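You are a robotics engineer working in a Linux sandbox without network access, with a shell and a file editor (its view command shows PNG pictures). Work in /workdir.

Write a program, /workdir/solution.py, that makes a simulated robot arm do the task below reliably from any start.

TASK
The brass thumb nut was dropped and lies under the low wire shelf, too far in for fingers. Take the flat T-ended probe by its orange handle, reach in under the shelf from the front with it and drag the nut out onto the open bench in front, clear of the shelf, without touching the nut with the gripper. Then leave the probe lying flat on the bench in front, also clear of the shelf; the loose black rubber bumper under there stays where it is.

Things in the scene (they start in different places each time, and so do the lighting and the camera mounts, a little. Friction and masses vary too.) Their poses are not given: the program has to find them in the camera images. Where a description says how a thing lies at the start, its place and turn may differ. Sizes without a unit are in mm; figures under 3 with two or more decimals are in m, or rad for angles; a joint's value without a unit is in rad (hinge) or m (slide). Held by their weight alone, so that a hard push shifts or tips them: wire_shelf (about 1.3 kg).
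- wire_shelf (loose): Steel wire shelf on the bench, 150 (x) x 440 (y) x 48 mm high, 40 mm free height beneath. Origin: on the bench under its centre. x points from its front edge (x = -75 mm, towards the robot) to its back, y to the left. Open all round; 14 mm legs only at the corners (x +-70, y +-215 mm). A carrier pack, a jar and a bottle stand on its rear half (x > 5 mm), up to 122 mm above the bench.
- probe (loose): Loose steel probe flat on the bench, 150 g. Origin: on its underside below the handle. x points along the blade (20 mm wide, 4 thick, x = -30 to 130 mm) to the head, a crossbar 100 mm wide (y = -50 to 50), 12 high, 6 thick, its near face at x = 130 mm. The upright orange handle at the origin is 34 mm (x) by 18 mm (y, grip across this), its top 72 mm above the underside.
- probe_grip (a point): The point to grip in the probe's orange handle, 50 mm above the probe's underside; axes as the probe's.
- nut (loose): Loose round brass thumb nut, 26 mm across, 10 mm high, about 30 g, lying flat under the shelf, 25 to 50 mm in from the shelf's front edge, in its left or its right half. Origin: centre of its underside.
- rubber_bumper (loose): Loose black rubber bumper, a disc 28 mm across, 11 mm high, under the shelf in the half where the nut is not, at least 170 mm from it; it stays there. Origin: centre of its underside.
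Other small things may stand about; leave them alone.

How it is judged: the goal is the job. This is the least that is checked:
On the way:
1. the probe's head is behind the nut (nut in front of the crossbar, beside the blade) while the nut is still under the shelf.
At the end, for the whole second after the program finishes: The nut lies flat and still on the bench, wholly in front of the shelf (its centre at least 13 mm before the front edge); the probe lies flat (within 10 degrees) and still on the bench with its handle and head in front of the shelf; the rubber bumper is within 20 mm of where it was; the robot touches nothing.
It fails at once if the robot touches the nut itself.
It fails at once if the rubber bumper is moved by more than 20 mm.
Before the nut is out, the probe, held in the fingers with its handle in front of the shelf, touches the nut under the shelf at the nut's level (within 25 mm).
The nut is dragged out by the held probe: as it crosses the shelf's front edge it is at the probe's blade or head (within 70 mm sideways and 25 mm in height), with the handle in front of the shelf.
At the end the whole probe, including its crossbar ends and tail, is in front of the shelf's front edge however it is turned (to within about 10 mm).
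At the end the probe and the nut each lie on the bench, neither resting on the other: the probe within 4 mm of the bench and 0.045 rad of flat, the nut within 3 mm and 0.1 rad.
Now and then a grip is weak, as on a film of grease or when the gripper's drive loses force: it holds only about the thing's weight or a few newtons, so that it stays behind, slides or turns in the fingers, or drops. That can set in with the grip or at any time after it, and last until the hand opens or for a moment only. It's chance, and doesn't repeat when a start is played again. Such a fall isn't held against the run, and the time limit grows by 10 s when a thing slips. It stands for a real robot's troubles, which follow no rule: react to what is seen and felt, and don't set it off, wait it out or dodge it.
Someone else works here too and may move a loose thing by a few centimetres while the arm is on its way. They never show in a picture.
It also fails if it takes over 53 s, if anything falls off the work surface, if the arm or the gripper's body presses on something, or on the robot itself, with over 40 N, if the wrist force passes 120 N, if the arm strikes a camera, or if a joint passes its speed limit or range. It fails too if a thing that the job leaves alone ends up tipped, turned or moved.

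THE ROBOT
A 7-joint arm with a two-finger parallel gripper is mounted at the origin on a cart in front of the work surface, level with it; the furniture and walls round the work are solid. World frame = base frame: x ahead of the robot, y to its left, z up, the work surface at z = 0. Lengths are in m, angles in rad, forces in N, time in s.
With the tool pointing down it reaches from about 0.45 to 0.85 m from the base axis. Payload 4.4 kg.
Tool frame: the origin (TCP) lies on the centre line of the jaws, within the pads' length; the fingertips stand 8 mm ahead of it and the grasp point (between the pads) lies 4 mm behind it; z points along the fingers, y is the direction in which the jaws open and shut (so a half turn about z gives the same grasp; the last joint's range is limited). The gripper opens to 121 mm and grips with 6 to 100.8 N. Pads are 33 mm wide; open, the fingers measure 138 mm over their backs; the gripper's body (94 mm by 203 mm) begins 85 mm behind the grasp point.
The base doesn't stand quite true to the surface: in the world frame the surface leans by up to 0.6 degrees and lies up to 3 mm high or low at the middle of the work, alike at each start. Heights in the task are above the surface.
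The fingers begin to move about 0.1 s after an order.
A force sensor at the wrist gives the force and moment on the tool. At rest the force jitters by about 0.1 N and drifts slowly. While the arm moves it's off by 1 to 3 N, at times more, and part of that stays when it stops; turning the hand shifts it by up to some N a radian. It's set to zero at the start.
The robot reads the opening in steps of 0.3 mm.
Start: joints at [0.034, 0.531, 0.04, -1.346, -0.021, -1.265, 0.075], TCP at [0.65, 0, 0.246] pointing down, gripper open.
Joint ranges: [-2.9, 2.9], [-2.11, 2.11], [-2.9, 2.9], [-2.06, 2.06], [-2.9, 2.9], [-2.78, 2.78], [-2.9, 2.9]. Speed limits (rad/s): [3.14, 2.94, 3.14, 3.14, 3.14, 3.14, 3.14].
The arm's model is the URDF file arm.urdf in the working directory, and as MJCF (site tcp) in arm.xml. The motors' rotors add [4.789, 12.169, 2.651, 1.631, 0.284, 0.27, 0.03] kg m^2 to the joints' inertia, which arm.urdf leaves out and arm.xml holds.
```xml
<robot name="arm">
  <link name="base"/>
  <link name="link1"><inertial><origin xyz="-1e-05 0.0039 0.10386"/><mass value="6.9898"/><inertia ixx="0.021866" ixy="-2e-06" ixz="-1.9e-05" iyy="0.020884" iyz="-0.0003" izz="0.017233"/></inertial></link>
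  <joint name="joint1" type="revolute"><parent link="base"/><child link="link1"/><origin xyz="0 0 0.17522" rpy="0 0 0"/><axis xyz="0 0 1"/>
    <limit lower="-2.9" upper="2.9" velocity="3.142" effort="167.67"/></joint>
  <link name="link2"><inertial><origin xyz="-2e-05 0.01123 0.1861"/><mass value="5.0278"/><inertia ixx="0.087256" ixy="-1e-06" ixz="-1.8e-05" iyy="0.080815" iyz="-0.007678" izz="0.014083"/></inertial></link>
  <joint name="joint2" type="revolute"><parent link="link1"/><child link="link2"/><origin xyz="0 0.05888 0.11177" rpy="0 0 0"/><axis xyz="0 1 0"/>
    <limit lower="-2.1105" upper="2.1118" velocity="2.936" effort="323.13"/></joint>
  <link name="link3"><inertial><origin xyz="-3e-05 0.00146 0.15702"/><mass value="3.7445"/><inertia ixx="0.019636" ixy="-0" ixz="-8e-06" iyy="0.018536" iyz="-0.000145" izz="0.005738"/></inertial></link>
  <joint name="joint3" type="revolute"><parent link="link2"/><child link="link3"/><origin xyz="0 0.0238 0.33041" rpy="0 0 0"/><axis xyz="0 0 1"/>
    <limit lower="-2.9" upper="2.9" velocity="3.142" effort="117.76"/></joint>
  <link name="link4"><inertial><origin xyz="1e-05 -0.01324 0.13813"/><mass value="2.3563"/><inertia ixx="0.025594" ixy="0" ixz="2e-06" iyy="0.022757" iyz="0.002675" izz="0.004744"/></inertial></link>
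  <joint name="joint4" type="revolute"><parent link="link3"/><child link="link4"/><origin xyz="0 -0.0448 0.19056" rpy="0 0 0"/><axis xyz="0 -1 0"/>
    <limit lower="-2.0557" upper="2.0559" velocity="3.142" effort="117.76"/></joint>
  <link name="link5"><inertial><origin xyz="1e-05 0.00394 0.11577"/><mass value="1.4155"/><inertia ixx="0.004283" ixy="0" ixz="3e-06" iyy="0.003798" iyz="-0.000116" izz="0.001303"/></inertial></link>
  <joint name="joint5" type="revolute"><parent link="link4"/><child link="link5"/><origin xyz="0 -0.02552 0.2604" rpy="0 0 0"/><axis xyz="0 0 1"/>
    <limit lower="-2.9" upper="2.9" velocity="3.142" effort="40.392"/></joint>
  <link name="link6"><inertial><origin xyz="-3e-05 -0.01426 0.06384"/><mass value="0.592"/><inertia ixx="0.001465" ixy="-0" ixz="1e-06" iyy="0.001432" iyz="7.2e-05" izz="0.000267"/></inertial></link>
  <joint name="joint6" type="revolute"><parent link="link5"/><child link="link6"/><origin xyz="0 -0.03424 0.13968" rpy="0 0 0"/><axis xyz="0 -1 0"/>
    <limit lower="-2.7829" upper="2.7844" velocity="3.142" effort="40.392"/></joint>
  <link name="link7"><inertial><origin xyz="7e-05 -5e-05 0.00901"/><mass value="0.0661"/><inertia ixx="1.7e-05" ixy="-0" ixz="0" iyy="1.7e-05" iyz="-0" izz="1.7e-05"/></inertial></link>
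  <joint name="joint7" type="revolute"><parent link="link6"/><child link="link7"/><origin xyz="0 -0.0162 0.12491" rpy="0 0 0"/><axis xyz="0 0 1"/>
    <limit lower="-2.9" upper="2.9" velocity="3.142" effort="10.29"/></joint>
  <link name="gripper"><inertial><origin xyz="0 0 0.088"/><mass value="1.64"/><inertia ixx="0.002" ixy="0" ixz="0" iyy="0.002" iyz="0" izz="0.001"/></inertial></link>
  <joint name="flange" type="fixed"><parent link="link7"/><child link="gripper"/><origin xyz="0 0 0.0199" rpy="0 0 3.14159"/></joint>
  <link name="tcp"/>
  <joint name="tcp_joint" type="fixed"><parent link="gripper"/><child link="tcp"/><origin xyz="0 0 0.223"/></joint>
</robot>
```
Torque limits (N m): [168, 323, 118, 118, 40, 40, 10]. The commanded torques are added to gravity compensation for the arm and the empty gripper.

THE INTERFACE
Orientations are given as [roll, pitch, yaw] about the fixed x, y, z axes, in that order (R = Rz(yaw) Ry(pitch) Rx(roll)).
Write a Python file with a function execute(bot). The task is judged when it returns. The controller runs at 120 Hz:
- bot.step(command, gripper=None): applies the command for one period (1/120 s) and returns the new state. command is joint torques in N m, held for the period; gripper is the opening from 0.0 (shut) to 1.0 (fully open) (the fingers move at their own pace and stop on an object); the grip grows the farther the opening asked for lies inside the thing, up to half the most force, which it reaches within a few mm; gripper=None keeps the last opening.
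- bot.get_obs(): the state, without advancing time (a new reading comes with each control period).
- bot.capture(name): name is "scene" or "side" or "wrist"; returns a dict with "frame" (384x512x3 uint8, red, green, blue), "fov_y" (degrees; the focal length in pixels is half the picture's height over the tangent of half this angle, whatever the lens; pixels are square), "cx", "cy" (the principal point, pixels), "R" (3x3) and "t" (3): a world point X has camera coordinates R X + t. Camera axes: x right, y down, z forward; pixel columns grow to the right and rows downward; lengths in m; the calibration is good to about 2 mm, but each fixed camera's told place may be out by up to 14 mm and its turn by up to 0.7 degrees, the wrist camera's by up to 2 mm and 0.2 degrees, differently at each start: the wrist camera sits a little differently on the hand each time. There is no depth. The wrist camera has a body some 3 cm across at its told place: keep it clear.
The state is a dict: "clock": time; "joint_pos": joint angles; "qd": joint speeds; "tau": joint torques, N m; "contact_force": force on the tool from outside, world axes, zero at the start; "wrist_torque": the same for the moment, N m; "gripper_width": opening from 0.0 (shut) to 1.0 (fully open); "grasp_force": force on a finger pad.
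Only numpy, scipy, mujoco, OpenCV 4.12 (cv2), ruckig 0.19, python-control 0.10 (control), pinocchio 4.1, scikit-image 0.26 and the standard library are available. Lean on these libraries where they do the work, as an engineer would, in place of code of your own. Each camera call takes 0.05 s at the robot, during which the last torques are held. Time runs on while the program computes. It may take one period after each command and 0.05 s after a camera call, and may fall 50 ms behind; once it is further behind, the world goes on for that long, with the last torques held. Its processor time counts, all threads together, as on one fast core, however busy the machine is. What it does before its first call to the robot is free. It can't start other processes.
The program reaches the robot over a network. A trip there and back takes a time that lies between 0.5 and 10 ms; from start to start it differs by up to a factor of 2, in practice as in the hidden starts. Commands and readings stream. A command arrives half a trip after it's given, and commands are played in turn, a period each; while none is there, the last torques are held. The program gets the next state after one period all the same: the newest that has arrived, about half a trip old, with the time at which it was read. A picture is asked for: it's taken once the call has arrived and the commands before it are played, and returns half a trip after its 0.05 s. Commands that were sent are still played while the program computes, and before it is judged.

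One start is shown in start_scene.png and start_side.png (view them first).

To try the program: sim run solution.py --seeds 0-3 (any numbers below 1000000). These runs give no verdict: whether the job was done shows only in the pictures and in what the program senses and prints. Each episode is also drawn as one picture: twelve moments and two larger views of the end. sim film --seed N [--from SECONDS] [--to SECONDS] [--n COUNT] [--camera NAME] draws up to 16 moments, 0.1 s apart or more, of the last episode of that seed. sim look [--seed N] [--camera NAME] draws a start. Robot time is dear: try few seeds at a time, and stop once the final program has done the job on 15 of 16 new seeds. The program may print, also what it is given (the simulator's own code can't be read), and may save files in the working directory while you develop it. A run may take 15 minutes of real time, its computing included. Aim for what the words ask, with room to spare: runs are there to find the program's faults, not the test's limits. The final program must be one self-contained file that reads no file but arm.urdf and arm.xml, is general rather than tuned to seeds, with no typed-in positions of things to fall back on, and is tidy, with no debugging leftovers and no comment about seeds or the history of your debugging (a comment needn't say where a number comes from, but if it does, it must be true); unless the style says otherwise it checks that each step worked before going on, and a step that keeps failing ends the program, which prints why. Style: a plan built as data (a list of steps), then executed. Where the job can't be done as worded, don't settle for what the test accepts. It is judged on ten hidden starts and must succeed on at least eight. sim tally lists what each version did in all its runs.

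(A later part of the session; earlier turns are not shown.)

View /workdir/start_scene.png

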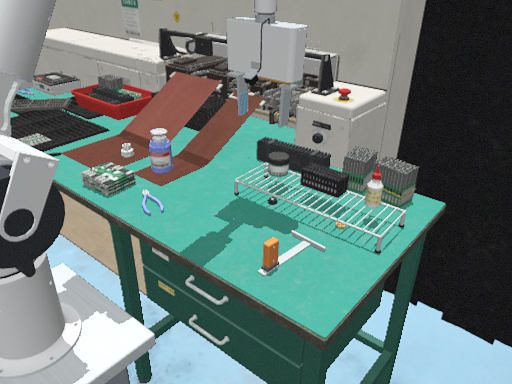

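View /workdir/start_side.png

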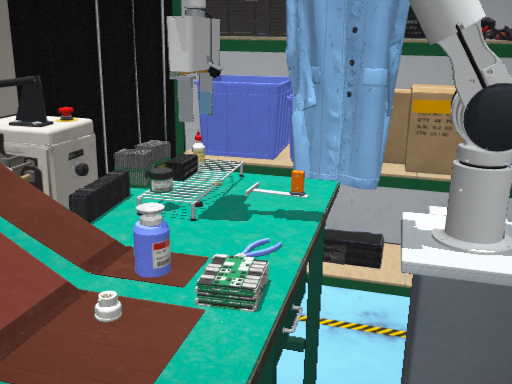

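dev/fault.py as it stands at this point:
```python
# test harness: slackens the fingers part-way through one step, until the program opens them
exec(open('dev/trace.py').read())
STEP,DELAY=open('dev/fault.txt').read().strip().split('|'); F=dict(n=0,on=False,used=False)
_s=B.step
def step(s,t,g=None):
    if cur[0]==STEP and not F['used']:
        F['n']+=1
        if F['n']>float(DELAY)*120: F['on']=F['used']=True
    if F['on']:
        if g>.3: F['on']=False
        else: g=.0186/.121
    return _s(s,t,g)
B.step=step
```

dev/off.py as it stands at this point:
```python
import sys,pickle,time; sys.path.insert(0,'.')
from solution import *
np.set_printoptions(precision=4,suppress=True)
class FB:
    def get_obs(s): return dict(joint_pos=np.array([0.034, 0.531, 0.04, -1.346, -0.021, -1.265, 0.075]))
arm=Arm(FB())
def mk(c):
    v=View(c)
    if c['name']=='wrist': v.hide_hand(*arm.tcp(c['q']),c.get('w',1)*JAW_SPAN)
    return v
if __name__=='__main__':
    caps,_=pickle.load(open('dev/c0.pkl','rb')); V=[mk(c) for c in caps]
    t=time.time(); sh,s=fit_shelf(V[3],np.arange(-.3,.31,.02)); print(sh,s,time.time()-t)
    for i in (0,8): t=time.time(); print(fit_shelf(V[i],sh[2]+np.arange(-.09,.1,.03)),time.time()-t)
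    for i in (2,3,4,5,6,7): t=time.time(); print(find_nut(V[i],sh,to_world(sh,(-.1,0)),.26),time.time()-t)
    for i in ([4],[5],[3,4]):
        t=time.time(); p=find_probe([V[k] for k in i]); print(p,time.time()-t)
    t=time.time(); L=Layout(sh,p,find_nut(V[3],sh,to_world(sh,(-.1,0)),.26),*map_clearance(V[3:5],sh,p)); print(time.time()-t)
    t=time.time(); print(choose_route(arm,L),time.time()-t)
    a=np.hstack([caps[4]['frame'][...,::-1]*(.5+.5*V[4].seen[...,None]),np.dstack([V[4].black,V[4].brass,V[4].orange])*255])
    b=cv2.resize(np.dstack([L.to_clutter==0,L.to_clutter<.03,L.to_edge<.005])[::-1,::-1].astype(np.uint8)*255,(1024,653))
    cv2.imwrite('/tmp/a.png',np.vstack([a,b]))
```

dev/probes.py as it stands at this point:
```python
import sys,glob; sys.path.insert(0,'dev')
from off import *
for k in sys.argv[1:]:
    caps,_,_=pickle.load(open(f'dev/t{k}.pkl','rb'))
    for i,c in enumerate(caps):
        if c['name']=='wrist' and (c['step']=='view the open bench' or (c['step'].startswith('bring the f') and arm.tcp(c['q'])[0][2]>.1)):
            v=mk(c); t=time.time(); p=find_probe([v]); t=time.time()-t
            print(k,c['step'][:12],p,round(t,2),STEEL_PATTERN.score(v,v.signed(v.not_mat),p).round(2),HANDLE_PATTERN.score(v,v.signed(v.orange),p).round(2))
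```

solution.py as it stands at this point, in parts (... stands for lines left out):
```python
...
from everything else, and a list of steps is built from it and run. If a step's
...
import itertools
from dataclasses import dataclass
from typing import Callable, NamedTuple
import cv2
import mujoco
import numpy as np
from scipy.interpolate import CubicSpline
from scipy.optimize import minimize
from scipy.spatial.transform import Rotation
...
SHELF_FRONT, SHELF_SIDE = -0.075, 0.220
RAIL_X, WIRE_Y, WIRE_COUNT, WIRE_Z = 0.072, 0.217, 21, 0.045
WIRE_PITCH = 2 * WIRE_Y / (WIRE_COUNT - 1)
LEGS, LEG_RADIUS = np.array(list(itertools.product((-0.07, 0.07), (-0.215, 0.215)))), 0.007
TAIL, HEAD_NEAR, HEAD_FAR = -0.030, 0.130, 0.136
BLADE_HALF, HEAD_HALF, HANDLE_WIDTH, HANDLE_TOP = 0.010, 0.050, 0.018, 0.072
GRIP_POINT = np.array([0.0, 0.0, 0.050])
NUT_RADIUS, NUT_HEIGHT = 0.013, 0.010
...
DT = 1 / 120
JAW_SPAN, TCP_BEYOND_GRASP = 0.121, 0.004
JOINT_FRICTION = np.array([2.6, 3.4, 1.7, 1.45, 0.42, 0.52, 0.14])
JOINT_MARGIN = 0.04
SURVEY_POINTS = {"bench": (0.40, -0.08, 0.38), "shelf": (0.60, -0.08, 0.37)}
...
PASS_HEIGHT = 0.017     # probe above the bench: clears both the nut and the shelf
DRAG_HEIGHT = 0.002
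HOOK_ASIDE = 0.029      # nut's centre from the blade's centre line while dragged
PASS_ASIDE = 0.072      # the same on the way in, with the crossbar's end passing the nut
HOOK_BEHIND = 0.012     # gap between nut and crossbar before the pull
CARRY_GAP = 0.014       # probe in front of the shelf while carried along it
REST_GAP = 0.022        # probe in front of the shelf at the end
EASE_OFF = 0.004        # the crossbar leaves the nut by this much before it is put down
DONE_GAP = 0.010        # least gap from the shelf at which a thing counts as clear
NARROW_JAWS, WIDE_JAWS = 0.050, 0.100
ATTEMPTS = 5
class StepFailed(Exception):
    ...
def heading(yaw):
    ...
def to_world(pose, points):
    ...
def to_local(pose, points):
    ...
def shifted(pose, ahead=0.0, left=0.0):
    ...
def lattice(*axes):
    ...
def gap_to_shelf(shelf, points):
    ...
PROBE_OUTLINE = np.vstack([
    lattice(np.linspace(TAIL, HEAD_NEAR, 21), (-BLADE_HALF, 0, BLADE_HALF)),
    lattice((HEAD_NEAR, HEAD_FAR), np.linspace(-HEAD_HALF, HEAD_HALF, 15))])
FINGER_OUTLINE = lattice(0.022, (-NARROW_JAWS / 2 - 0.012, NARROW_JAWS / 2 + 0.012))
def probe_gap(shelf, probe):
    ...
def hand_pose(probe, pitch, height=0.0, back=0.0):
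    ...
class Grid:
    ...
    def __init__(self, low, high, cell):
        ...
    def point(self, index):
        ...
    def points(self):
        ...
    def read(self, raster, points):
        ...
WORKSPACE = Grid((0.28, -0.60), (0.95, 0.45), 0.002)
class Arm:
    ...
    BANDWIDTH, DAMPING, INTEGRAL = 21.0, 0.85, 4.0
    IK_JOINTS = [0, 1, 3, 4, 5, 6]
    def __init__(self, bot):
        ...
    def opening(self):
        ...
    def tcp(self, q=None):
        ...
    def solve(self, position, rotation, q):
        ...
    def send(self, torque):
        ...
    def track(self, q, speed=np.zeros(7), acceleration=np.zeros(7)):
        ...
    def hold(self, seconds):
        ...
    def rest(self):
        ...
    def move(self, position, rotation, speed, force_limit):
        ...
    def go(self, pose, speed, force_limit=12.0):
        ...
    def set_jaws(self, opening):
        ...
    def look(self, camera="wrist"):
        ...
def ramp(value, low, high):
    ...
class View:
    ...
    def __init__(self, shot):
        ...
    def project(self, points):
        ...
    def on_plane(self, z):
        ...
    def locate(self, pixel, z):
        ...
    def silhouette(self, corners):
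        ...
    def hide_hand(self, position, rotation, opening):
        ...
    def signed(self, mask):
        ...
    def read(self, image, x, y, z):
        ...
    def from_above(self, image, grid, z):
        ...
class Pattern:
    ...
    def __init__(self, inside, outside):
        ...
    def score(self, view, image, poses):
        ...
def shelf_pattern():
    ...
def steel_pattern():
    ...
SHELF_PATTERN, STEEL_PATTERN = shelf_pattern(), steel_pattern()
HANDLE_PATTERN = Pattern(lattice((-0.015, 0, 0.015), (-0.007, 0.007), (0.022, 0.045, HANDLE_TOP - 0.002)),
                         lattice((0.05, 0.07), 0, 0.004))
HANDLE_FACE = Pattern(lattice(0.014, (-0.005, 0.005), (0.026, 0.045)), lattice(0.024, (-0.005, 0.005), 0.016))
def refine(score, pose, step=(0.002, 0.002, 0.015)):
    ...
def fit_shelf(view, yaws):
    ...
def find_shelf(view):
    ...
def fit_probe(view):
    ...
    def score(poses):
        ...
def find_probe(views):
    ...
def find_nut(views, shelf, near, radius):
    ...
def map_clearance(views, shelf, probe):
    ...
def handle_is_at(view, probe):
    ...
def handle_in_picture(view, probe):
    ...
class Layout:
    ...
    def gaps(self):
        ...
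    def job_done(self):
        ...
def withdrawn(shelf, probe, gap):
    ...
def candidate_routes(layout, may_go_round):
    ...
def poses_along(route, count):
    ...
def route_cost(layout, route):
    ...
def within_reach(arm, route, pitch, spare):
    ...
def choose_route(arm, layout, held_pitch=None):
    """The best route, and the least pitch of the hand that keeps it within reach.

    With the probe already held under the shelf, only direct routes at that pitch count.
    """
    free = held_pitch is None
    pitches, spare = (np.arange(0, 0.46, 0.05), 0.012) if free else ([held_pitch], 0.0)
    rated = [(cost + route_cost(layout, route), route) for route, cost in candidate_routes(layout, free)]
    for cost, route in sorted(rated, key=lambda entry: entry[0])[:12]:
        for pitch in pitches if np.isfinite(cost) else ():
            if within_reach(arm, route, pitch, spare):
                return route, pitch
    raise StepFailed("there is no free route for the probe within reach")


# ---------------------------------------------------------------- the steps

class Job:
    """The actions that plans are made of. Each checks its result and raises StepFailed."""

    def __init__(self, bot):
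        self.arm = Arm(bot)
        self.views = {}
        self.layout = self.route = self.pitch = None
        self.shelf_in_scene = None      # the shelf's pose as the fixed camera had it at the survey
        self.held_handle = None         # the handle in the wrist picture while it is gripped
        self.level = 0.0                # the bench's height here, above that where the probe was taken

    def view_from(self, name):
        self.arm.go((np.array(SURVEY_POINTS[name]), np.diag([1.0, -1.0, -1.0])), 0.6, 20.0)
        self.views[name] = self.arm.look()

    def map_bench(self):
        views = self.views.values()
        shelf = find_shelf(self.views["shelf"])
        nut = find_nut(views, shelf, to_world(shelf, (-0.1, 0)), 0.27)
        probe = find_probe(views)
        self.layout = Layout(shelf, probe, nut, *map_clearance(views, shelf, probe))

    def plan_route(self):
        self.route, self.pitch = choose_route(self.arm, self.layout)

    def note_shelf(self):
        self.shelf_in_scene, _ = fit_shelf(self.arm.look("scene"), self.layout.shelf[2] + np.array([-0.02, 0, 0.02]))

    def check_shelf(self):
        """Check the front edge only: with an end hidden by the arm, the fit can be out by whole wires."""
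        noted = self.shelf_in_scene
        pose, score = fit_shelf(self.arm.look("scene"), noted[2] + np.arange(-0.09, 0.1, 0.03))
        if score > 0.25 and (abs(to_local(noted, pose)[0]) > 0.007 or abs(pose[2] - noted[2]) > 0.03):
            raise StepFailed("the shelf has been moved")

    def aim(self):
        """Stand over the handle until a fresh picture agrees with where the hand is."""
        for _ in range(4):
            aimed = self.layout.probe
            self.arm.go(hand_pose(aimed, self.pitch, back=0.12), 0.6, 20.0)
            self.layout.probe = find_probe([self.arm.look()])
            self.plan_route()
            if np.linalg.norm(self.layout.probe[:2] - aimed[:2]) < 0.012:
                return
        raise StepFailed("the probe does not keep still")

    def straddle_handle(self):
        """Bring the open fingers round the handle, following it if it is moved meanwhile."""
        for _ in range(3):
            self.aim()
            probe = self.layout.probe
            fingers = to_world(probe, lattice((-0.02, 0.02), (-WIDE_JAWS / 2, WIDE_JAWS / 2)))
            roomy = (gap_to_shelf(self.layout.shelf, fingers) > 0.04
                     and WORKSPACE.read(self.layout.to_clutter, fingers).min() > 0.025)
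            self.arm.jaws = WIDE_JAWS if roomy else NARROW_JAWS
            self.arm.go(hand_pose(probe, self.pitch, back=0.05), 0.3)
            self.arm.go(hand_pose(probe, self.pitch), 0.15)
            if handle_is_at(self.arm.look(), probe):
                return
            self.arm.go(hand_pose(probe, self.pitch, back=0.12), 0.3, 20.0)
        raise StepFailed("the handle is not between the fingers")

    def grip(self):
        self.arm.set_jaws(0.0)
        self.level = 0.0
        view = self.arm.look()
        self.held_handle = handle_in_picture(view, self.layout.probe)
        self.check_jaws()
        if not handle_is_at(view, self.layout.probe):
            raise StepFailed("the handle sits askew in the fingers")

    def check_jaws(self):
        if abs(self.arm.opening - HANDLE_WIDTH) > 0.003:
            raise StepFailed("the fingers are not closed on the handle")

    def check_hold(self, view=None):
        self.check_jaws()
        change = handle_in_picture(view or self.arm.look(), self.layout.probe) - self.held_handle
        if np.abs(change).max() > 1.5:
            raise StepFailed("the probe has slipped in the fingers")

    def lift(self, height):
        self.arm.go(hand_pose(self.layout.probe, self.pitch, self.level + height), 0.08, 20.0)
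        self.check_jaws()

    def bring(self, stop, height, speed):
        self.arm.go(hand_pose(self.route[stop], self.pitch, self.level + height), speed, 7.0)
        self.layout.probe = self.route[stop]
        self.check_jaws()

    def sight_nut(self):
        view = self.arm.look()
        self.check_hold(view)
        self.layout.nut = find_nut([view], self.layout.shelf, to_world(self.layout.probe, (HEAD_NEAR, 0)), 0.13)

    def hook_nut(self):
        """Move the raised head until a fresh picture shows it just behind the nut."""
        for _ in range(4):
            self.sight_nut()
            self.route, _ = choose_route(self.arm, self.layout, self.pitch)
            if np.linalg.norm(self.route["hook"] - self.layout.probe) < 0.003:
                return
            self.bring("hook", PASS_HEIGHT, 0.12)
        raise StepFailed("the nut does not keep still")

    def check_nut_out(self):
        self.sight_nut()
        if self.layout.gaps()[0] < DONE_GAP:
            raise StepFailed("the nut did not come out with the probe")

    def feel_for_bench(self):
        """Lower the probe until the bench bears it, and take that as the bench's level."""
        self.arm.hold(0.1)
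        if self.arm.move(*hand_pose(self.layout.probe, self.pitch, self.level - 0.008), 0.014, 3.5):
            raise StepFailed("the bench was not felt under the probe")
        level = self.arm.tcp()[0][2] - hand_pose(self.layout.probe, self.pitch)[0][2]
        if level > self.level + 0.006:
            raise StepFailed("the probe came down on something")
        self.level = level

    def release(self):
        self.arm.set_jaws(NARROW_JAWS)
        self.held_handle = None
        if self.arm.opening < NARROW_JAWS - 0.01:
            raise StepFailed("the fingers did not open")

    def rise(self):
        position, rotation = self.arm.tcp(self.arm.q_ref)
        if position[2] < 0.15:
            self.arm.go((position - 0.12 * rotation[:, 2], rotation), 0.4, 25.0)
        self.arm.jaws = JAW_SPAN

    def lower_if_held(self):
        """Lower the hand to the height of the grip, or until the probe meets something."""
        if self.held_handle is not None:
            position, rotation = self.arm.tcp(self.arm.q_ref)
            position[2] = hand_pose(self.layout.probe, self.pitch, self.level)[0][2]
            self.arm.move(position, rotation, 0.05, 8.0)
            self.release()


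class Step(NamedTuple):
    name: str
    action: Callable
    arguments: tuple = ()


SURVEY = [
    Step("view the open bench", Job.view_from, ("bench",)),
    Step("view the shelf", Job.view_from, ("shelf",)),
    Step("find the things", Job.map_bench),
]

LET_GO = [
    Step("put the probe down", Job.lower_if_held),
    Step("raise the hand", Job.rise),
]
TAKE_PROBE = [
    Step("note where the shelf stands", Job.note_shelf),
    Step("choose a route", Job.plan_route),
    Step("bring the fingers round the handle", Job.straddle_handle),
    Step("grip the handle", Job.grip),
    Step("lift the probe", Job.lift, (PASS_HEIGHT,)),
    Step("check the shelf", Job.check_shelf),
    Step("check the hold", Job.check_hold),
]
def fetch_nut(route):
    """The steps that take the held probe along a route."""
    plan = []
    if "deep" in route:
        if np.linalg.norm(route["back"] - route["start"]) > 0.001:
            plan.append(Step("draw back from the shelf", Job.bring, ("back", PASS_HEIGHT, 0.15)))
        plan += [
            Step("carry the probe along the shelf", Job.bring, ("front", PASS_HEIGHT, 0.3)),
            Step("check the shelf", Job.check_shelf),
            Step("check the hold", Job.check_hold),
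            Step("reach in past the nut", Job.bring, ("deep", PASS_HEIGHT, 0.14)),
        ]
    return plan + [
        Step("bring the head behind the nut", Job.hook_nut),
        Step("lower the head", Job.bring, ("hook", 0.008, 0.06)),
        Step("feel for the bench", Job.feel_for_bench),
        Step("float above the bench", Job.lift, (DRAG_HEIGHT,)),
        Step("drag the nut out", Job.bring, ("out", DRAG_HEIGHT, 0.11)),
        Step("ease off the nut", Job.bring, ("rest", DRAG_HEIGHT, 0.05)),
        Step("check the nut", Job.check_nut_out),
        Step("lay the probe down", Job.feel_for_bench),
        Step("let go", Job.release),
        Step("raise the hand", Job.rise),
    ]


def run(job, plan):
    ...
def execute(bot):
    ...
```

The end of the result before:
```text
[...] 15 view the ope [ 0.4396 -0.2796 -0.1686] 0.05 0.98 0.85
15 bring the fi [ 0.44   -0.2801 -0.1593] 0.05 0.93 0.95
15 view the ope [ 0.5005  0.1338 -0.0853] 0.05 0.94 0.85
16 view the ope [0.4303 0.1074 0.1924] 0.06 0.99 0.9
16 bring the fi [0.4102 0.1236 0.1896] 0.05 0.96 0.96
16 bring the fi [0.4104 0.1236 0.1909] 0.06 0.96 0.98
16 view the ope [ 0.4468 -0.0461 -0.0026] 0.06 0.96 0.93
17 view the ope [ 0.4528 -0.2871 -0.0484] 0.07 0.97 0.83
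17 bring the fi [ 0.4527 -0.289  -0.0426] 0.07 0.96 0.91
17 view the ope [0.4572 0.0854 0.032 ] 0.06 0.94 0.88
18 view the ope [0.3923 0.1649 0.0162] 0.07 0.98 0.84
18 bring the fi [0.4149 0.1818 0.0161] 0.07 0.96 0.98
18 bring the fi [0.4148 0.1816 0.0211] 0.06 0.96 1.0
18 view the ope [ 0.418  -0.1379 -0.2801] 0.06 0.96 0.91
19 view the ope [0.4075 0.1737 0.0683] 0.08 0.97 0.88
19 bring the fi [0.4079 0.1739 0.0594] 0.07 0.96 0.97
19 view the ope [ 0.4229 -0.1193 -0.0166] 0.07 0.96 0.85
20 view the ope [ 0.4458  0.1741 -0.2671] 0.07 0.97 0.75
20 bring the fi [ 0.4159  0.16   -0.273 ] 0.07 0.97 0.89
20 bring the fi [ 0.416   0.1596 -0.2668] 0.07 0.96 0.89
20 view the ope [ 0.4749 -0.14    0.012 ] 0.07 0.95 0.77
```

```bash
cd /workdir && python - <<'E'
exec(open('dev/ed.py').read())
rep('''Job.bring, ("deep", PASS_HEIGHT, 0.14)),
        ]
''','''Job.bring, ("deep", PASS_HEIGHT, 0.14)),
        ]
    else:
        plan.append(Step("reach over the nut", Job.bring, ("hook", PASS_HEIGHT, 0.12)))
''')
save()
E
f(){ echo "$2" > dev/fault.txt; echo "== $2"; sim run dev/fault.py --seeds $1 > /tmp/out_$1.txt; grep -E "^seed|peaks|At [0-9]|Done|Giving|saved|Error|Trace|reach over|reach in" /tmp/out_$1.txt; }
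f 5 "reach in past the nut|0.5"; f 9 "drag the nut out|1.15"
cat > dev/still.py <<'E'
import sys; sys.path.insert(0,'dev')
from off import *
for k in sys.argv[1:]:
    caps,_,_=pickle.load(open(f'dev/t{k}.pkl','rb'))
    A=[mk(c) for c in caps if c['step']=='view the shelf']; Bv=[mk(c) for c in caps if c['step']=='view the open bench']
    raw=[c for c in caps if c['step']=='view the open bench']
    s0,s1=find_shelf(A[0]),find_shelf(A[-1]); P=WORKSPACE.points(); L=to_local(s0,P)
    reg=(L[...,0]>-.068)&(L[...,0]<-.008)&(abs(L[...,1])<.18)
    bump=[P[(v.from_above(v.black,WORKSPACE,.008)>.5)&reg].mean(0) for v in (A[0],A[-1])]
    pl=[]
    for v,c in ((Bv[0],raw[0]),(Bv[-1],raw[-1])):
        f=c['frame'].astype(np.float32)+3; m=np.float32((f[...,2]>1.25*f[...,1])&(f[...,0]>.7*f[...,1]))*v.seen
        pl.append(P[(v.from_above(m,WORKSPACE,.008)>.5)&(P[...,0]>.36)&(P[...,0]<.54)&(P[...,1]>-.4)&(P[...,1]<.3)].mean(0))
    print(k,'shelf mm',(1e3*(s1-s0)).round(1),'bumper',(1e3*(bump[1]-bump[0])).round(1),'pliers',(1e3*(pl[1]-pl[0])).round(1))
E
python dev/still.py 0 1 2 $(seq 4 22)
```

```bash
cd /workdir && sed -n '/^# -* choosing a route/,$p' solution.py; awk 'length>115' solution.py; python -m pyflakes solution.py 2>&1 | head
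```

```text
== reach in past the nut|0.5
seed 5: ran (36.79 s, 1.92 s of it while the program computed)
  peaks (forces smoothed over 0.04 s; joint_speed as a share of its limit): {'wrist_N': 10.67, 'joint_speed': 0.35}
    At 7.0 s, check the hold: the probe has slipped in the fingers.
     17.8 reach in past the nut: F 2.0 grip 0-50 lvl 0.0
    At 17.9 s, bring the head behind the nut: the probe has slipped in the fingers.
     27.3 reach over the nut: F 1.8 grip 50-50 lvl 0.0
    Done: the nut lies 34 mm and the probe 23 mm clear of the shelf.
    saved 21
seed 5 drawn, picture: /workdir/pics/film_23_5.png
== drag the nut out|1.15
seed 9: ran (15.45 s, 1.31 s of it while the program computed)
  peaks (forces smoothed over 0.04 s; joint_speed as a share of its limit): {'wrist_N': 2.49, 'joint_speed': 0.31}
    At 2.2 s, find the things: the probe is not to be seen lying flat.
    At 4.6 s, find the things: the probe is not to be seen lying flat.
    At 6.8 s, find the things: the probe is not to be seen lying flat.
    At 9.1 s, find the things: the probe is not to be seen lying flat.
    At 11.5 s, find the things: the probe is not to be seen lying flat.
    At 13.8 s, find the things: the probe is not to be seen lying flat.
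    Giving up after 5 attempts; find the things: the probe is not to be seen lying flat.
    saved 22
seed 9 drawn, picture: /workdir/pics/film_24_9.png
0 shelf mm [ 0.  -0.  -0.4] bumper [0.7 0.2] pliers [ 0.1 -0.8]
1 shelf mm [-0.1  0.  -0.3] bumper [ 0.2 -0.2] pliers [ 0.9 -1.4]
2 shelf mm [-0.  -0.   0.2] bumper [-0.1 -0.1] pliers [-0.9 -0.6]
4 shelf mm [-0.3  0.1  2.5] bumper [-0.4 -0.2] pliers [ 0.4 -1.1]
5 shelf mm [0.  0.  0.6] bumper [nan nan] pliers [-0.4  0.7]
6 shelf mm [-0.  -0.  -0.6] bumper [ 0.5 -0.6] pliers [-1.  -0.7]
7 shelf mm [-0.1  0.  -0.2] bumper [-0.2 -0.2] pliers [-0.4 -1.6]
8 shelf mm [ 0.  -0.  -0.5] bumper [0.1 0. ] pliers [-0.3  0.9]
9 shelf mm [0. 0. 0.] bumper [nan nan] pliers [-0.1 -0.3]
10 shelf mm [0.1 0.  0.4] bumper [0.  0.1] pliers [ 0.1 -1.1]
11 shelf mm [ 0.1 -0.   0.1] bumper [0.1 0.3] pliers [-0.   0.7]
12 shelf mm [-0.  -0.1  0.7] bumper [ 0.3 -0.2] pliers [1.1 1.6]
13 shelf mm [ 0.5 -0.  -0.6] bumper [-0.  0.] pliers [ 0.7 -1. ]
14 shelf mm [ 0.4 -0.  -0.5] bumper [-0.2 -0. ] pliers [-0.9 -0.9]
15 shelf mm [ 0.  -0.   0.3] bumper [ 0.1 -0.2] pliers [1.5 1.3]
16 shelf mm [ 0.1 -0.   0.1] bumper [-0.1  0.1] pliers [0.  0.2]
17 shelf mm [ 0.1  0.  -0.2] bumper [0. 0.] pliers [0.1 3.5]
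18 shelf mm [-0. -0. -0.] bumper [0.1 0.4] pliers [-0.6 -0.2]
19 shelf mm [-0.1  0.  -0.4] bumper [-0.2  0.1] pliers [-1.2 -1. ]
20 shelf mm [-0.   0.   0.1] bumper [-0.3 -0.3] pliers [0.9 2.6]
21 shelf mm [ 0.1 -0.   0.4] bumper [ 0.1 -0.1] pliers [-0.4 -2.1]
22 shelf mm [0.  0.  0.1] bumper [nan nan] pliers [0.1 0.5]
/workdir/dev/still.py:9: RuntimeWarning: Mean of empty slice.
  bump=[P[(v.from_above(v.black,WORKSPACE,.008)>.5)&reg].mean(0) for v in (A[0],A[-1])]
numpy/_core/_methods.py:136: RuntimeWarning: invalid value encountered in divide
  ret = um.true_divide(
```

```text
# ---------------------------------------------------------------- choosing a route

@dataclass
class Layout:
    """Where things are, as last seen."""
    shelf: np.ndarray
    probe: np.ndarray
    nut: np.ndarray
    to_clutter: np.ndarray
    to_edge: np.ndarray

    def gaps(self):
        """How far the nut and the probe lie in front of the shelf."""
        return gap_to_shelf(self.shelf, self.nut) - NUT_RADIUS, probe_gap(self.shelf, self.probe)

    def job_done(self):
        apart = np.linalg.norm(to_world(self.probe, PROBE_OUTLINE) - self.nut, axis=1).min()
        return min(self.gaps()) > DONE_GAP and apart > NUT_RADIUS - 0.004


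def withdrawn(shelf, probe, gap):
    """The probe pose drawn back along its blade until it lies at least `gap` before the shelf."""
    lacking = max(0.0, gap - probe_gap(shelf, probe))
    return shifted(probe, -lacking / max(np.cos(probe[2] - shelf[2]), 0.5))


def candidate_routes(layout, may_go_round):
    """Routes as named probe poses, each with a cost for being a less preferred way."""
    shelf, start = layout.shelf, layout.probe
    slants = np.append(np.arange(-0.5, 0.51, 0.1), start[2] - shelf[2])
    for slant, side in itertools.product(slants[np.abs(slants) < 0.6], (-1, 1)):
        at_nut = np.append(layout.nut, shelf[2] + slant)
        touching = shifted(at_nut, NUT_RADIUS - HEAD_NEAR, -side * HOOK_ASIDE)
        room_behind = gap_to_shelf(shelf, to_world(touching, FINGER_OUTLINE)) - 0.005
        if room_behind < 0.005:
            continue
        hook = shifted(touching, min(HOOK_BEHIND, room_behind))
        out = withdrawn(shelf, shifted(touching, -EASE_OFF), REST_GAP + EASE_OFF)
        ending = {"hook": hook, "out": out, "rest": shifted(out, EASE_OFF)}
        if np.linalg.norm(hook[:2] - start[:2]) < 0.11 and probe_gap(shelf, start) < 0:
            yield {"start": start, **ending}, abs(hook[2] - start[2])
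        if may_go_round:
            for aside, cost in ((PASS_ASIDE, 0.0), (HOOK_ASIDE, 0.6)):
                deep = shifted(hook, 0, -side * (aside - HOOK_ASIDE))
                yield {"start": start, "back": withdrawn(shelf, start, CARRY_GAP),
                       "front": withdrawn(shelf, deep, CARRY_GAP), "deep": deep, **ending}, cost + abs(slant)


def poses_along(route, count):
    stops = np.array(list(route.values()))
    return np.vstack([np.linspace(a, b, count + 1)[1:] for a, b in zip(stops, stops[1:])])


def route_cost(layout, route):
    """Length, plus penalties for coming near clutter or the bench's edge; infinite on a collision."""
    samples = 16
    swept = np.array([to_world(pose, PROBE_OUTLINE) for pose in poses_along(route, samples)])
    clearance = WORKSPACE.read(layout.to_clutter, swept).min(axis=1)
    on_bench = WORKSPACE.read(layout.to_edge, to_world(route["rest"], ((TAIL, 0), (0, 0))))
    # The probe may start close beside something; only what follows its getting clear counts.
    clearance = clearance[np.argmax(clearance > 0.008):]
    if clearance.min() < 0.003 or on_bench[1] < 0.005:
        return np.inf
    crowding = 1 - ramp(clearance, 0, 0.03)
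    length = np.linalg.norm(np.diff(list(route.values()), axis=0)[:, :2], axis=1).sum()
    overhang = 1 - ramp(on_bench[0], 0, 0.01)
    return length + 2 * crowding[-3 * samples:].max() ** 2 + 4 * np.mean(crowding ** 2) + 0.5 * overhang


def within_reach(arm, route, pitch, spare):
    """Whether the arm could follow the route even if it lay `spare` nearer the base."""
    q = arm.q_ref
    for pose in (route["start"], *poses_along(route, 4)):
        q = arm.solve(*hand_pose(pose - (spare, 0, 0), pitch), q)
        if q is None:
            return False
    return True


def choose_route(arm, layout, held_pitch=None):
    """The best route, and the least pitch of the hand that keeps it within reach.

    With the probe already held under the shelf, only direct routes at that pitch count.
    """
    free = held_pitch is None
    pitches, spare = (np.arange(0, 0.46, 0.05), 0.012) if free else ([held_pitch], 0.0)
    rated = [(cost + route_cost(layout, route), route) for route, cost in candidate_routes(layout, free)]
    for cost, route in sorted(rated, key=lambda entry: entry[0])[:12]:
        for pitch in pitches if np.isfinite(cost) else ():
            if within_reach(arm, route, pitch, spare):
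                return route, pitch
    raise StepFailed("there is no free route for the probe within reach")


# ---------------------------------------------------------------- the steps

class Job:
    """The actions that plans are made of. Each checks its result and raises StepFailed."""

    def __init__(self, bot):
        self.arm = Arm(bot)
        self.views = {}
        self.layout = self.route = self.pitch = None
        self.shelf_in_scene = None      # the shelf's pose as the fixed camera had it at the survey
        self.held_handle = None         # the handle in the wrist picture while it is gripped
        self.level = 0.0                # the bench's height here, above that where the probe was taken

    def view_from(self, name):
        self.arm.go((np.array(SURVEY_POINTS[name]), np.diag([1.0, -1.0, -1.0])), 0.6, 20.0)
        self.views[name] = self.arm.look()

    def map_bench(self):
        views = self.views.values()
        shelf = find_shelf(self.views["shelf"])
        nut = find_nut(views, shelf, to_world(shelf, (-0.1, 0)), 0.27)
        probe = find_probe(views)
        self.layout = Layout(shelf, probe, nut, *map_clearance(views, shelf, probe))

    def plan_route(self):
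        self.route, self.pitch = choose_route(self.arm, self.layout)

    def note_shelf(self):
        self.shelf_in_scene, _ = fit_shelf(self.arm.look("scene"), self.layout.shelf[2] + np.array([-0.02, 0, 0.02]))

    def check_shelf(self):
        """Check the front edge only: with an end hidden by the arm, the fit can be out by whole wires."""
        noted = self.shelf_in_scene
        pose, score = fit_shelf(self.arm.look("scene"), noted[2] + np.arange(-0.09, 0.1, 0.03))
        if score > 0.25 and (abs(to_local(noted, pose)[0]) > 0.007 or abs(pose[2] - noted[2]) > 0.03):
            raise StepFailed("the shelf has been moved")

    def aim(self):
        """Stand over the handle until a fresh picture agrees with where the hand is."""
        for _ in range(4):
            aimed = self.layout.probe
            self.arm.go(hand_pose(aimed, self.pitch, back=0.12), 0.6, 20.0)
            self.layout.probe = find_probe([self.arm.look()])
            self.plan_route()
            if np.linalg.norm(self.layout.probe[:2] - aimed[:2]) < 0.012:
                return
        raise StepFailed("the probe does not keep still")

    def straddle_handle(self):
        """Bring the open fingers round the handle, following it if it is moved meanwhile."""
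        for _ in range(3):
            self.aim()
            probe = self.layout.probe
            fingers = to_world(probe, lattice((-0.02, 0.02), (-WIDE_JAWS / 2, WIDE_JAWS / 2)))
            roomy = (gap_to_shelf(self.layout.shelf, fingers) > 0.04
                     and WORKSPACE.read(self.layout.to_clutter, fingers).min() > 0.025)
            self.arm.jaws = WIDE_JAWS if roomy else NARROW_JAWS
            self.arm.go(hand_pose(probe, self.pitch, back=0.05), 0.3)
            self.arm.go(hand_pose(probe, self.pitch), 0.15)
            if handle_is_at(self.arm.look(), probe):
                return
            self.arm.go(hand_pose(probe, self.pitch, back=0.12), 0.3, 20.0)
        raise StepFailed("the handle is not between the fingers")

    def grip(self):
        self.arm.set_jaws(0.0)
        self.level = 0.0
        view = self.arm.look()
        self.held_handle = handle_in_picture(view, self.layout.probe)
        self.check_jaws()
        if not handle_is_at(view, self.layout.probe):
            raise StepFailed("the handle sits askew in the fingers")

    def check_jaws(self):
        if abs(self.arm.opening - HANDLE_WIDTH) > 0.003:
            raise StepFailed("the fingers are not closed on the handle")

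    def check_hold(self, view=None):
        self.check_jaws()
        change = handle_in_picture(view or self.arm.look(), self.layout.probe) - self.held_handle
        if np.abs(change).max() > 1.5:
            raise StepFailed("the probe has slipped in the fingers")

    def lift(self, height):
        self.arm.go(hand_pose(self.layout.probe, self.pitch, self.level + height), 0.08, 20.0)
        self.check_jaws()

    def bring(self, stop, height, speed):
        self.arm.go(hand_pose(self.route[stop], self.pitch, self.level + height), speed, 7.0)
        self.layout.probe = self.route[stop]
        self.check_jaws()

    def sight_nut(self):
        view = self.arm.look()
        self.check_hold(view)
        self.layout.nut = find_nut([view], self.layout.shelf, to_world(self.layout.probe, (HEAD_NEAR, 0)), 0.13)

    def hook_nut(self):
        """Move the raised head until a fresh picture shows it just behind the nut."""
        for _ in range(4):
            self.sight_nut()
            self.route, _ = choose_route(self.arm, self.layout, self.pitch)
            if np.linalg.norm(self.route["hook"] - self.layout.probe) < 0.003:
                return
            self.bring("hook", PASS_HEIGHT, 0.12)
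        raise StepFailed("the nut does not keep still")

    def check_nut_out(self):
        self.sight_nut()
        if self.layout.gaps()[0] < DONE_GAP:
            raise StepFailed("the nut did not come out with the probe")

    def feel_for_bench(self):
        """Lower the probe until the bench bears it, and take that as the bench's level."""
        self.arm.hold(0.1)
        if self.arm.move(*hand_pose(self.layout.probe, self.pitch, self.level - 0.008), 0.014, 3.5):
            raise StepFailed("the bench was not felt under the probe")
        level = self.arm.tcp()[0][2] - hand_pose(self.layout.probe, self.pitch)[0][2]
        if level > self.level + 0.006:
            raise StepFailed("the probe came down on something")
        self.level = level

    def release(self):
        self.arm.set_jaws(NARROW_JAWS)
        self.held_handle = None
        if self.arm.opening < NARROW_JAWS - 0.01:
            raise StepFailed("the fingers did not open")

    def rise(self):
        position, rotation = self.arm.tcp(self.arm.q_ref)
        if position[2] < 0.15:
            self.arm.go((position - 0.12 * rotation[:, 2], rotation), 0.4, 25.0)
        self.arm.jaws = JAW_SPAN

    def lower_if_held(self):
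        """Lower the hand to the height of the grip, or until the probe meets something."""
        if self.held_handle is not None:
            position, rotation = self.arm.tcp(self.arm.q_ref)
            position[2] = hand_pose(self.layout.probe, self.pitch, self.level)[0][2]
            self.arm.move(position, rotation, 0.05, 8.0)
            self.release()


class Step(NamedTuple):
    name: str
    action: Callable
    arguments: tuple = ()


SURVEY = [
    Step("view the open bench", Job.view_from, ("bench",)),
    Step("view the shelf", Job.view_from, ("shelf",)),
    Step("find the things", Job.map_bench),
]

LET_GO = [
    Step("put the probe down", Job.lower_if_held),
    Step("raise the hand", Job.rise),
]

TAKE_PROBE = [
    Step("note where the shelf stands", Job.note_shelf),
    Step("choose a route", Job.plan_route),
    Step("bring the fingers round the handle", Job.straddle_handle),
    Step("grip the handle", Job.grip),
    Step("lift the probe", Job.lift, (PASS_HEIGHT,)),
    Step("check the shelf", Job.check_shelf),
    Step("check the hold", Job.check_hold),
]


def fetch_nut(route):
    """The steps that take the held probe along a route."""
    plan = []
    if "deep" in route:
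        if np.linalg.norm(route["back"] - route["start"]) > 0.001:
            plan.append(Step("draw back from the shelf", Job.bring, ("back", PASS_HEIGHT, 0.15)))
        plan += [
            Step("carry the probe along the shelf", Job.bring, ("front", PASS_HEIGHT, 0.3)),
            Step("check the shelf", Job.check_shelf),
            Step("check the hold", Job.check_hold),
            Step("reach in past the nut", Job.bring, ("deep", PASS_HEIGHT, 0.14)),
        ]
    else:
        plan.append(Step("reach over the nut", Job.bring, ("hook", PASS_HEIGHT, 0.12)))
    return plan + [
        Step("bring the head behind the nut", Job.hook_nut),
        Step("lower the head", Job.bring, ("hook", 0.008, 0.06)),
        Step("feel for the bench", Job.feel_for_bench),
        Step("float above the bench", Job.lift, (DRAG_HEIGHT,)),
        Step("drag the nut out", Job.bring, ("out", DRAG_HEIGHT, 0.11)),
        Step("ease off the nut", Job.bring, ("rest", DRAG_HEIGHT, 0.05)),
        Step("check the nut", Job.check_nut_out),
        Step("lay the probe down", Job.feel_for_bench),
        Step("let go", Job.release),
        Step("raise the hand", Job.rise),
    ]


def run(job, plan):
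    for step in plan:
        try:
            step.action(job, *step.arguments)
        except StepFailed as failure:
            raise StepFailed(f"{step.name}: {failure}") from None


def execute(bot):
    job = Job(bot)
    trouble = "the nut or the probe is not clear of the shelf"
    for attempt in range(ATTEMPTS + 1):
        try:
            run(job, LET_GO + SURVEY)
            if job.layout.job_done():
                nut_gap, gap = job.layout.gaps()
                print(f"Done: the nut lies {nut_gap * 1e3:.0f} mm and the probe {gap * 1e3:.0f} mm clear of the shelf.")
                return
            if attempt < ATTEMPTS:
                run(job, TAKE_PROBE)
                run(job, fetch_nut(job.route))
        except StepFailed as failure:
            trouble = str(failure)
            print(f"At {job.arm.state['clock']:.1f} s, {trouble}.")
    print(f"Giving up after {ATTEMPTS} attempts; {trouble}.")
        self.shelf_in_scene, _ = fit_shelf(self.arm.look("scene"), self.layout.shelf[2] + np.array([-0.02, 0, 0.02]))
                print(f"Done: the nut lies {nut_gap * 1e3:.0f} mm and the probe {gap * 1e3:.0f} mm clear of the shelf.")
```

```bash
cd /workdir && python - <<'E'
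import sys; sys.path.insert(0,'dev')
from off import *
import solution
rows=[]
for k in (22,5,9):
    caps,_,_=pickle.load(open(f'dev/t{k}.pkl','rb')); W=[c for c in caps if c['name']=='wrist']
    for c in W[:2 if k==22 else 1]:
        v=mk(c); rows.append(np.hstack([c['frame'][:250,:,::-1],np.dstack([v.not_mat*v.seen,v.black,v.orange])[:250]*255]).astype(np.uint8))
cv2.imwrite('/tmp/b.png',cv2.resize(np.vstack(rows),None,fx=1.8,fy=1.8,interpolation=0))
caps,_,_=pickle.load(open('dev/t22.pkl','rb')); v=mk(caps[0]); r=solution.refine
def rf(sc,p):
    o=r(sc,p); print(p,o,STEEL_PATTERN.score(v,v.signed(v.not_mat),o[0]),HANDLE_PATTERN.score(v,v.signed(v.orange),o[0])); return o
solution.refine=rf; list(fit_probe(v))
ys,xs=np.nonzero(v.orange>.5); y,x=int(np.median(ys)),int(np.median(xs)); print(caps[0]['frame'][y,x-16:x+16:2])
E
```

View /tmp/b.png

```text
[ 0.4023  0.1555 -0.1416] (array([ 0.4025,  0.154 , -0.1062]), 1.408511270757917) 0.9466294321224791 0.461881838635438
[[ 36 142 121]
 [ 34 141 118]
 [ 35 142 120]
 [ 36 141 120]
 [ 34 141 120]
 [214 124  71]
 [231 140  55]
 [230 147  59]
 [230 151  63]
 [232 144  62]
 [157  90  48]
 [109  98  84]
 [ 81  69  55]
 [ 86  64  46]
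 [ 85  63  45]
 [ 88  77  61]]
```

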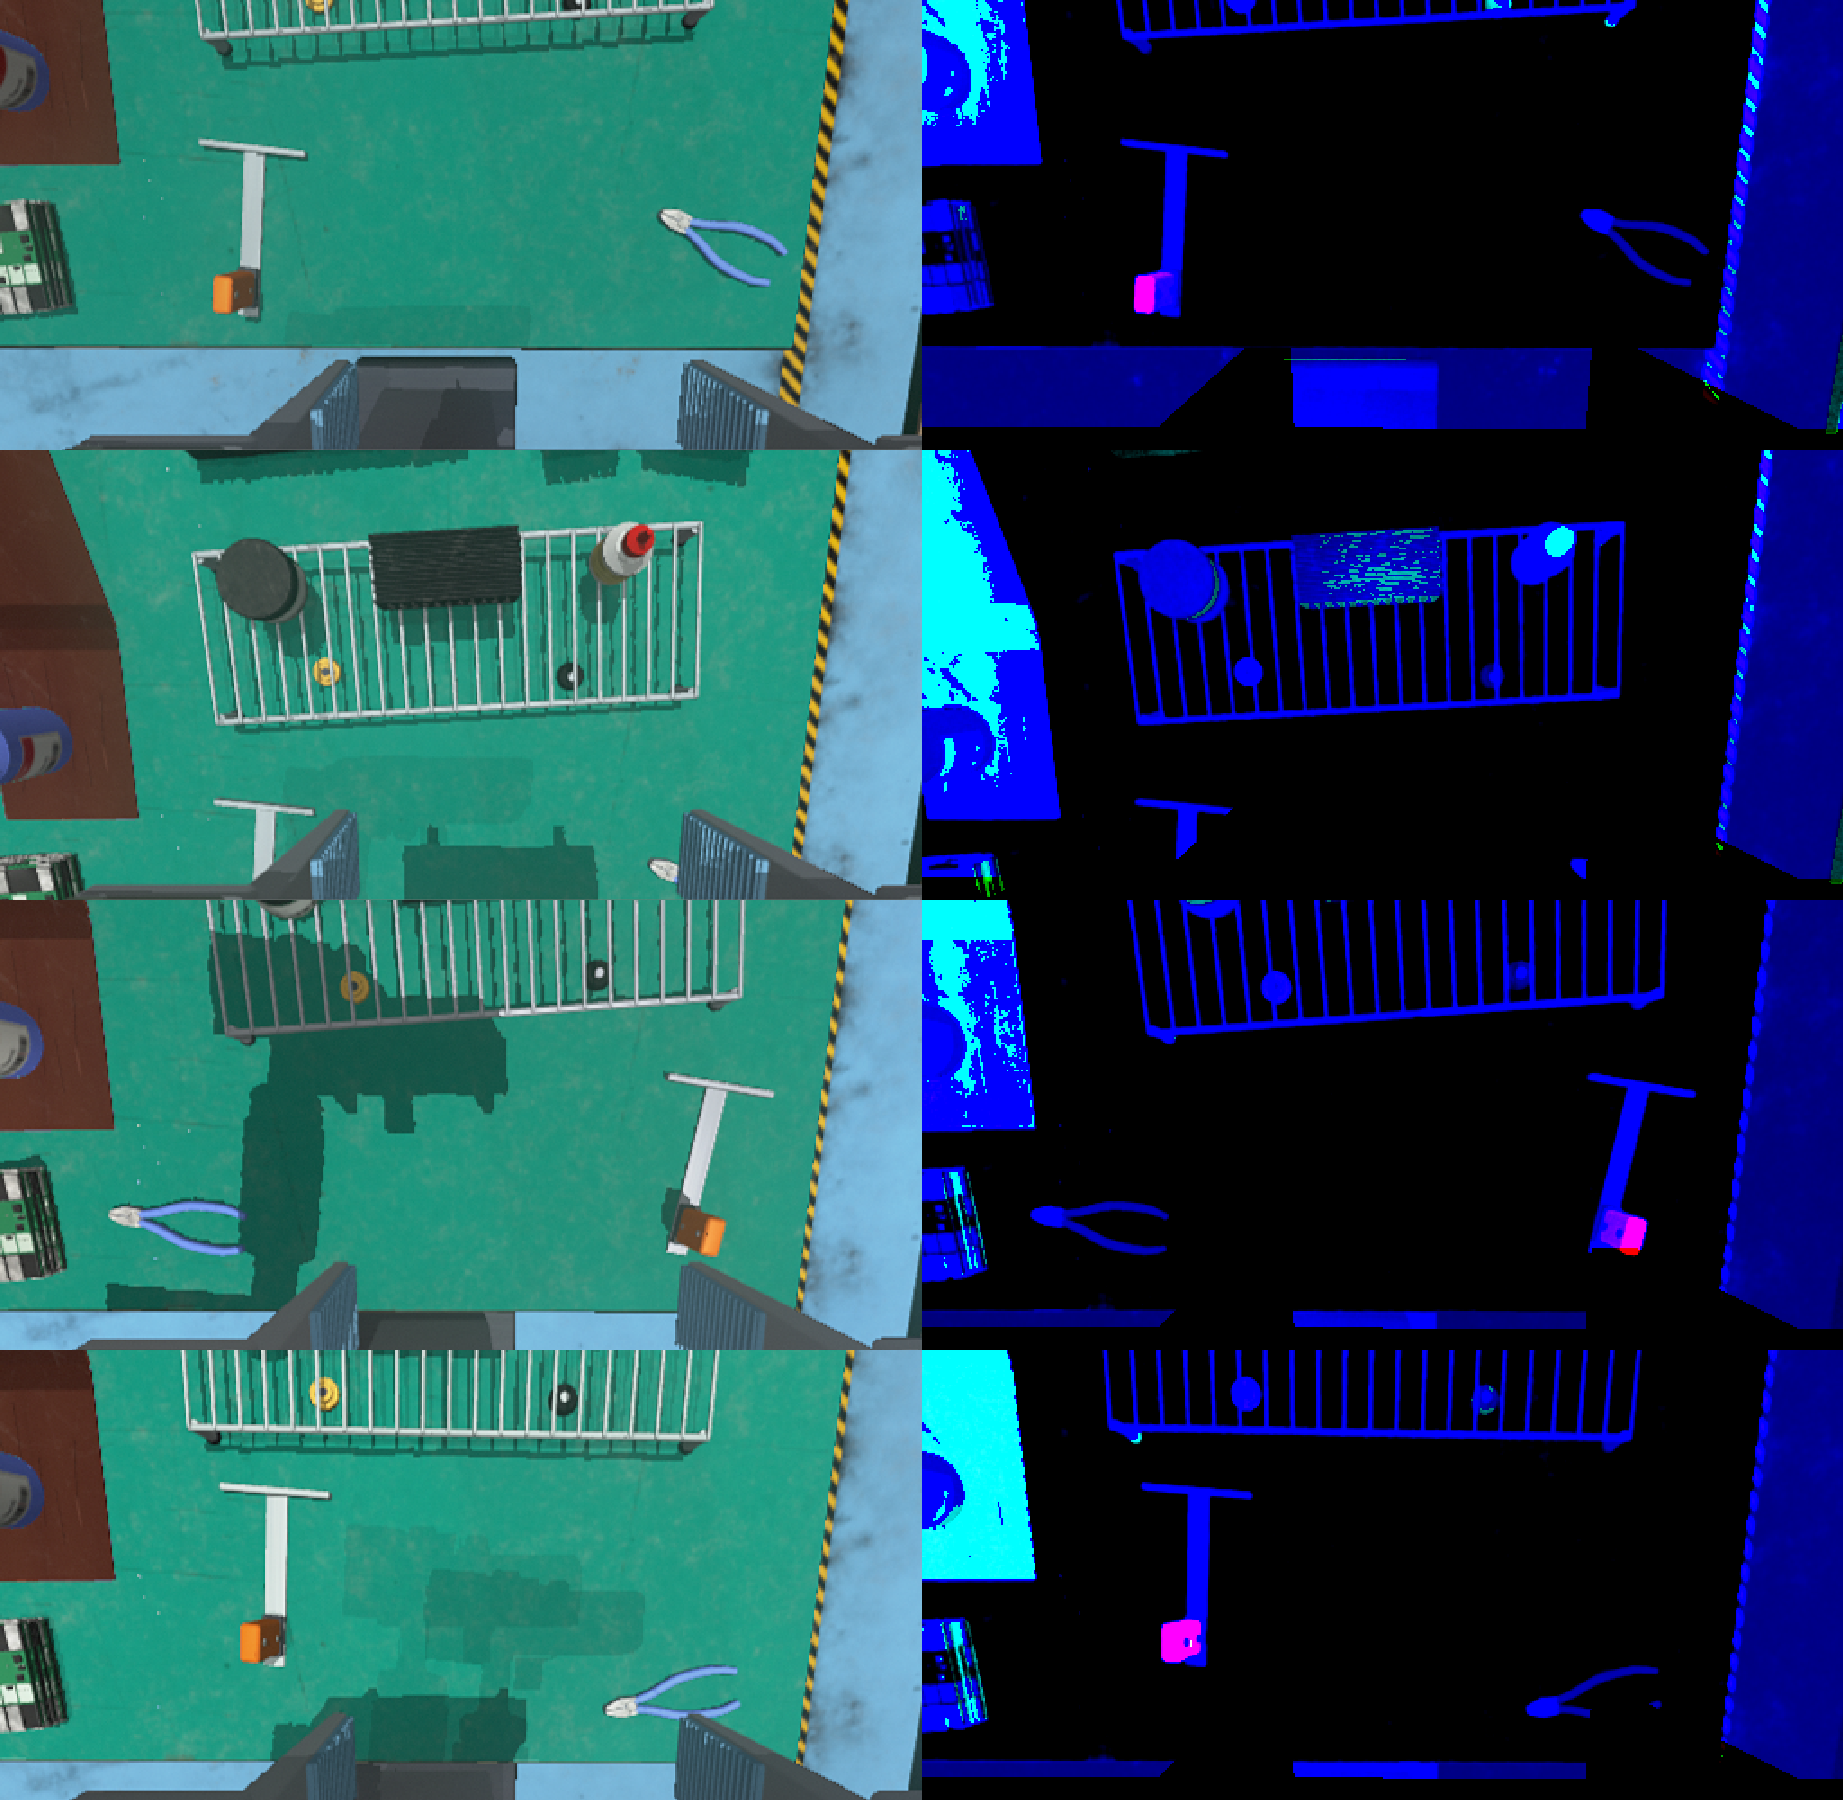

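```bash
cd /workdir && cat > dev/col.py <<'E'
import sys; sys.path.insert(0,'dev')
from off import *
def feat(c,v,pts):
    f=cv2.GaussianBlur(c['frame'].astype(np.float32),(0,0),.6); uv=v.project(pts).round().astype(int); uv=uv[(uv[:,1]>=0)&(uv[:,1]<245)]
    r,g,b=f[uv[:,1],uv[:,0]].T; k=r-b>15
    h=((g-b)/np.maximum(r-b,1))[k]; s=((r-b)/r)[k]
    return f'n{k.mean():.1f} h{np.percentile(h,[5,50,95]).round(2)} s{np.percentile(s,5):.2f} d{np.percentile((r-b)[k],5):.0f}' if k.any() else '-'
for k in [0,1,2]+list(range(4,23)):
    caps,_,_=pickle.load(open(f'dev/t{k}.pkl','rb')); W=[c for c in caps if c['name']=='wrist']
    v=mk(W[0]); sh=find_shelf(mk(W[1])); n=find_nut([mk(W[1])],sh,to_world(sh,(-.1,0)),.27)
    try: p=find_probe([v])
    except StepFailed: p=np.array([.4025,.154,-.1062])
    H=to_world(p,lattice(np.linspace(-.011,.011,7),(-.004,0,.004),np.linspace(.028,.069,12)))
    a=np.linspace(0,6.28,40); N=np.c_[n[0]+.008*np.cos(a),n[1]+.008*np.sin(a),.009+0*a]
    print(k,'H',feat(W[0],v,H),'| N',feat(W[1],mk(W[1]),N),'| sheet',feat(W[1],mk(W[1]),lattice(np.linspace(.55,.65,8),(.285,.3),0)))
E
python dev/col.py
```

```text
0 H n1.0 h[0.44 0.47 0.53] s0.76 d91 | N n0.9 h[0.72 0.74 0.78] s0.23 d45 | sheet n1.0 h[0.19 0.21 0.24] s0.50 d43
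1 H n1.0 h[0.41 0.43 0.45] s0.69 d61 | N n0.9 h[0.67 0.68 0.68] s0.35 d64 | sheet n1.0 h[0.18 0.2  0.22] s0.56 d49
2 H n1.0 h[0.39 0.43 0.47] s0.67 d86 | N n0.9 h[0.67 0.74 0.8 ] s0.18 d34 | sheet n1.0 h[0.22 0.24 0.26] s0.56 d48
4 H n1.0 h[0.44 0.46 0.62] s0.70 d77 | N n1.0 h[0.65 0.66 0.67] s0.57 d97 | sheet n1.0 h[0.23 0.24 0.25] s0.53 d53
5 H n1.0 h[0.41 0.45 0.51] s0.49 d48 | N n0.9 h[0.68 0.7  0.75] s0.28 d57 | sheet n1.0 h[0.2  0.22 0.25] s0.52 d48
6 H n1.0 h[0.4  0.43 0.52] s0.44 d34 | N n0.9 h[0.72 0.78 0.86] s0.28 d57 | sheet n1.0 h[0.26 0.29 0.31] s0.45 d37
7 H n1.0 h[0.41 0.42 0.54] s0.58 d79 | N n0.9 h[0.73 0.82 0.87] s0.26 d60 | sheet n1.0 h[0.23 0.24 0.28] s0.48 d46
8 H n1.0 h[0.4  0.43 0.48] s0.58 d56 | N n1.0 h[0.66 0.74 0.82] s0.10 d22 | sheet n1.0 h[0.22 0.23 0.25] s0.56 d58
9 H n1.0 h[0.41 0.43 0.52] s0.56 d55 | N n0.9 h[0.72 0.75 1.07] s0.09 d20 | sheet n1.0 h[0.21 0.22 0.24] s0.56 d50
10 H n1.0 h[0.4  0.43 0.47] s0.52 d57 | N n1.0 h[0.62 0.63 0.69] s0.18 d34 | sheet n1.0 h[0.2  0.22 0.24] s0.55 d53
11 H n1.0 h[0.42 0.44 0.58] s0.67 d64 | N n0.9 h[0.66 0.71 0.82] s0.22 d50 | sheet n1.0 h[0.22 0.23 0.24] s0.56 d60
12 H n0.8 h[0.38 0.4  0.55] s0.31 d31 | N n0.9 h[0.71 0.77 0.88] s0.29 d64 | sheet n1.0 h[0.19 0.22 0.23] s0.56 d51
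13 H - | N n1.0 h[0.68 0.7  0.73] s0.62 d122 | sheet n1.0 h[0.2  0.22 0.23] s0.55 d49
14 H n1.0 h[0.39 0.43 0.47] s0.52 d49 | N n1.0 h[0.69 0.7  0.73] s0.59 d122 | sheet n1.0 h[0.2  0.22 0.24] s0.54 d48
15 H n1.0 h[0.41 0.44 0.62] s0.59 d54 | N n0.9 h[0.68 0.83 0.85] s0.15 d24 | sheet n1.0 h[0.22 0.24 0.26] s0.56 d58
16 H n1.0 h[0.44 0.47 0.49] s0.71 d138 | N n0.9 h[0.61 0.66 0.67] s0.16 d30 | sheet n1.0 h[0.22 0.24 0.26] s0.50 d43
17 H n1.0 h[0.39 0.45 0.68] s0.54 d55 | N n0.9 h[0.69 0.78 0.89] s0.14 d26 | sheet n1.0 h[0.21 0.21 0.23] s0.57 d51
18 H n1.0 h[0.39 0.42 0.43] s0.58 d55 | N n1.0 h[0.67 0.69 0.75] s0.58 d114 | sheet n1.0 h[0.22 0.24 0.25] s0.55 d56
19 H n1.0 h[0.39 0.43 0.44] s0.70 d61 | N n0.9 h[0.64 0.7  0.73] s0.21 d39 | sheet n1.0 h[0.2  0.23 0.25] s0.55 d44
20 H n1.0 h[0.39 0.44 0.66] s0.61 d43 | N n1.0 h[0.69 0.8  0.92] s0.21 d45 | sheet n1.0 h[0.21 0.22 0.23] s0.56 d45
21 H n1.0 h[0.4  0.62 0.7 ] s0.72 d79 | N n0.9 h[0.53 0.69 0.72] s0.19 d32 | sheet n1.0 h[0.2  0.22 0.23] s0.55 d58
22 H n1.0 h[0.39 0.45 0.53] s0.34 d31 | N n0.9 h[0.72 0.74 0.93] s0.16 d29 | sheet n1.0 h[0.27 0.28 0.31] s0.45 d38
```

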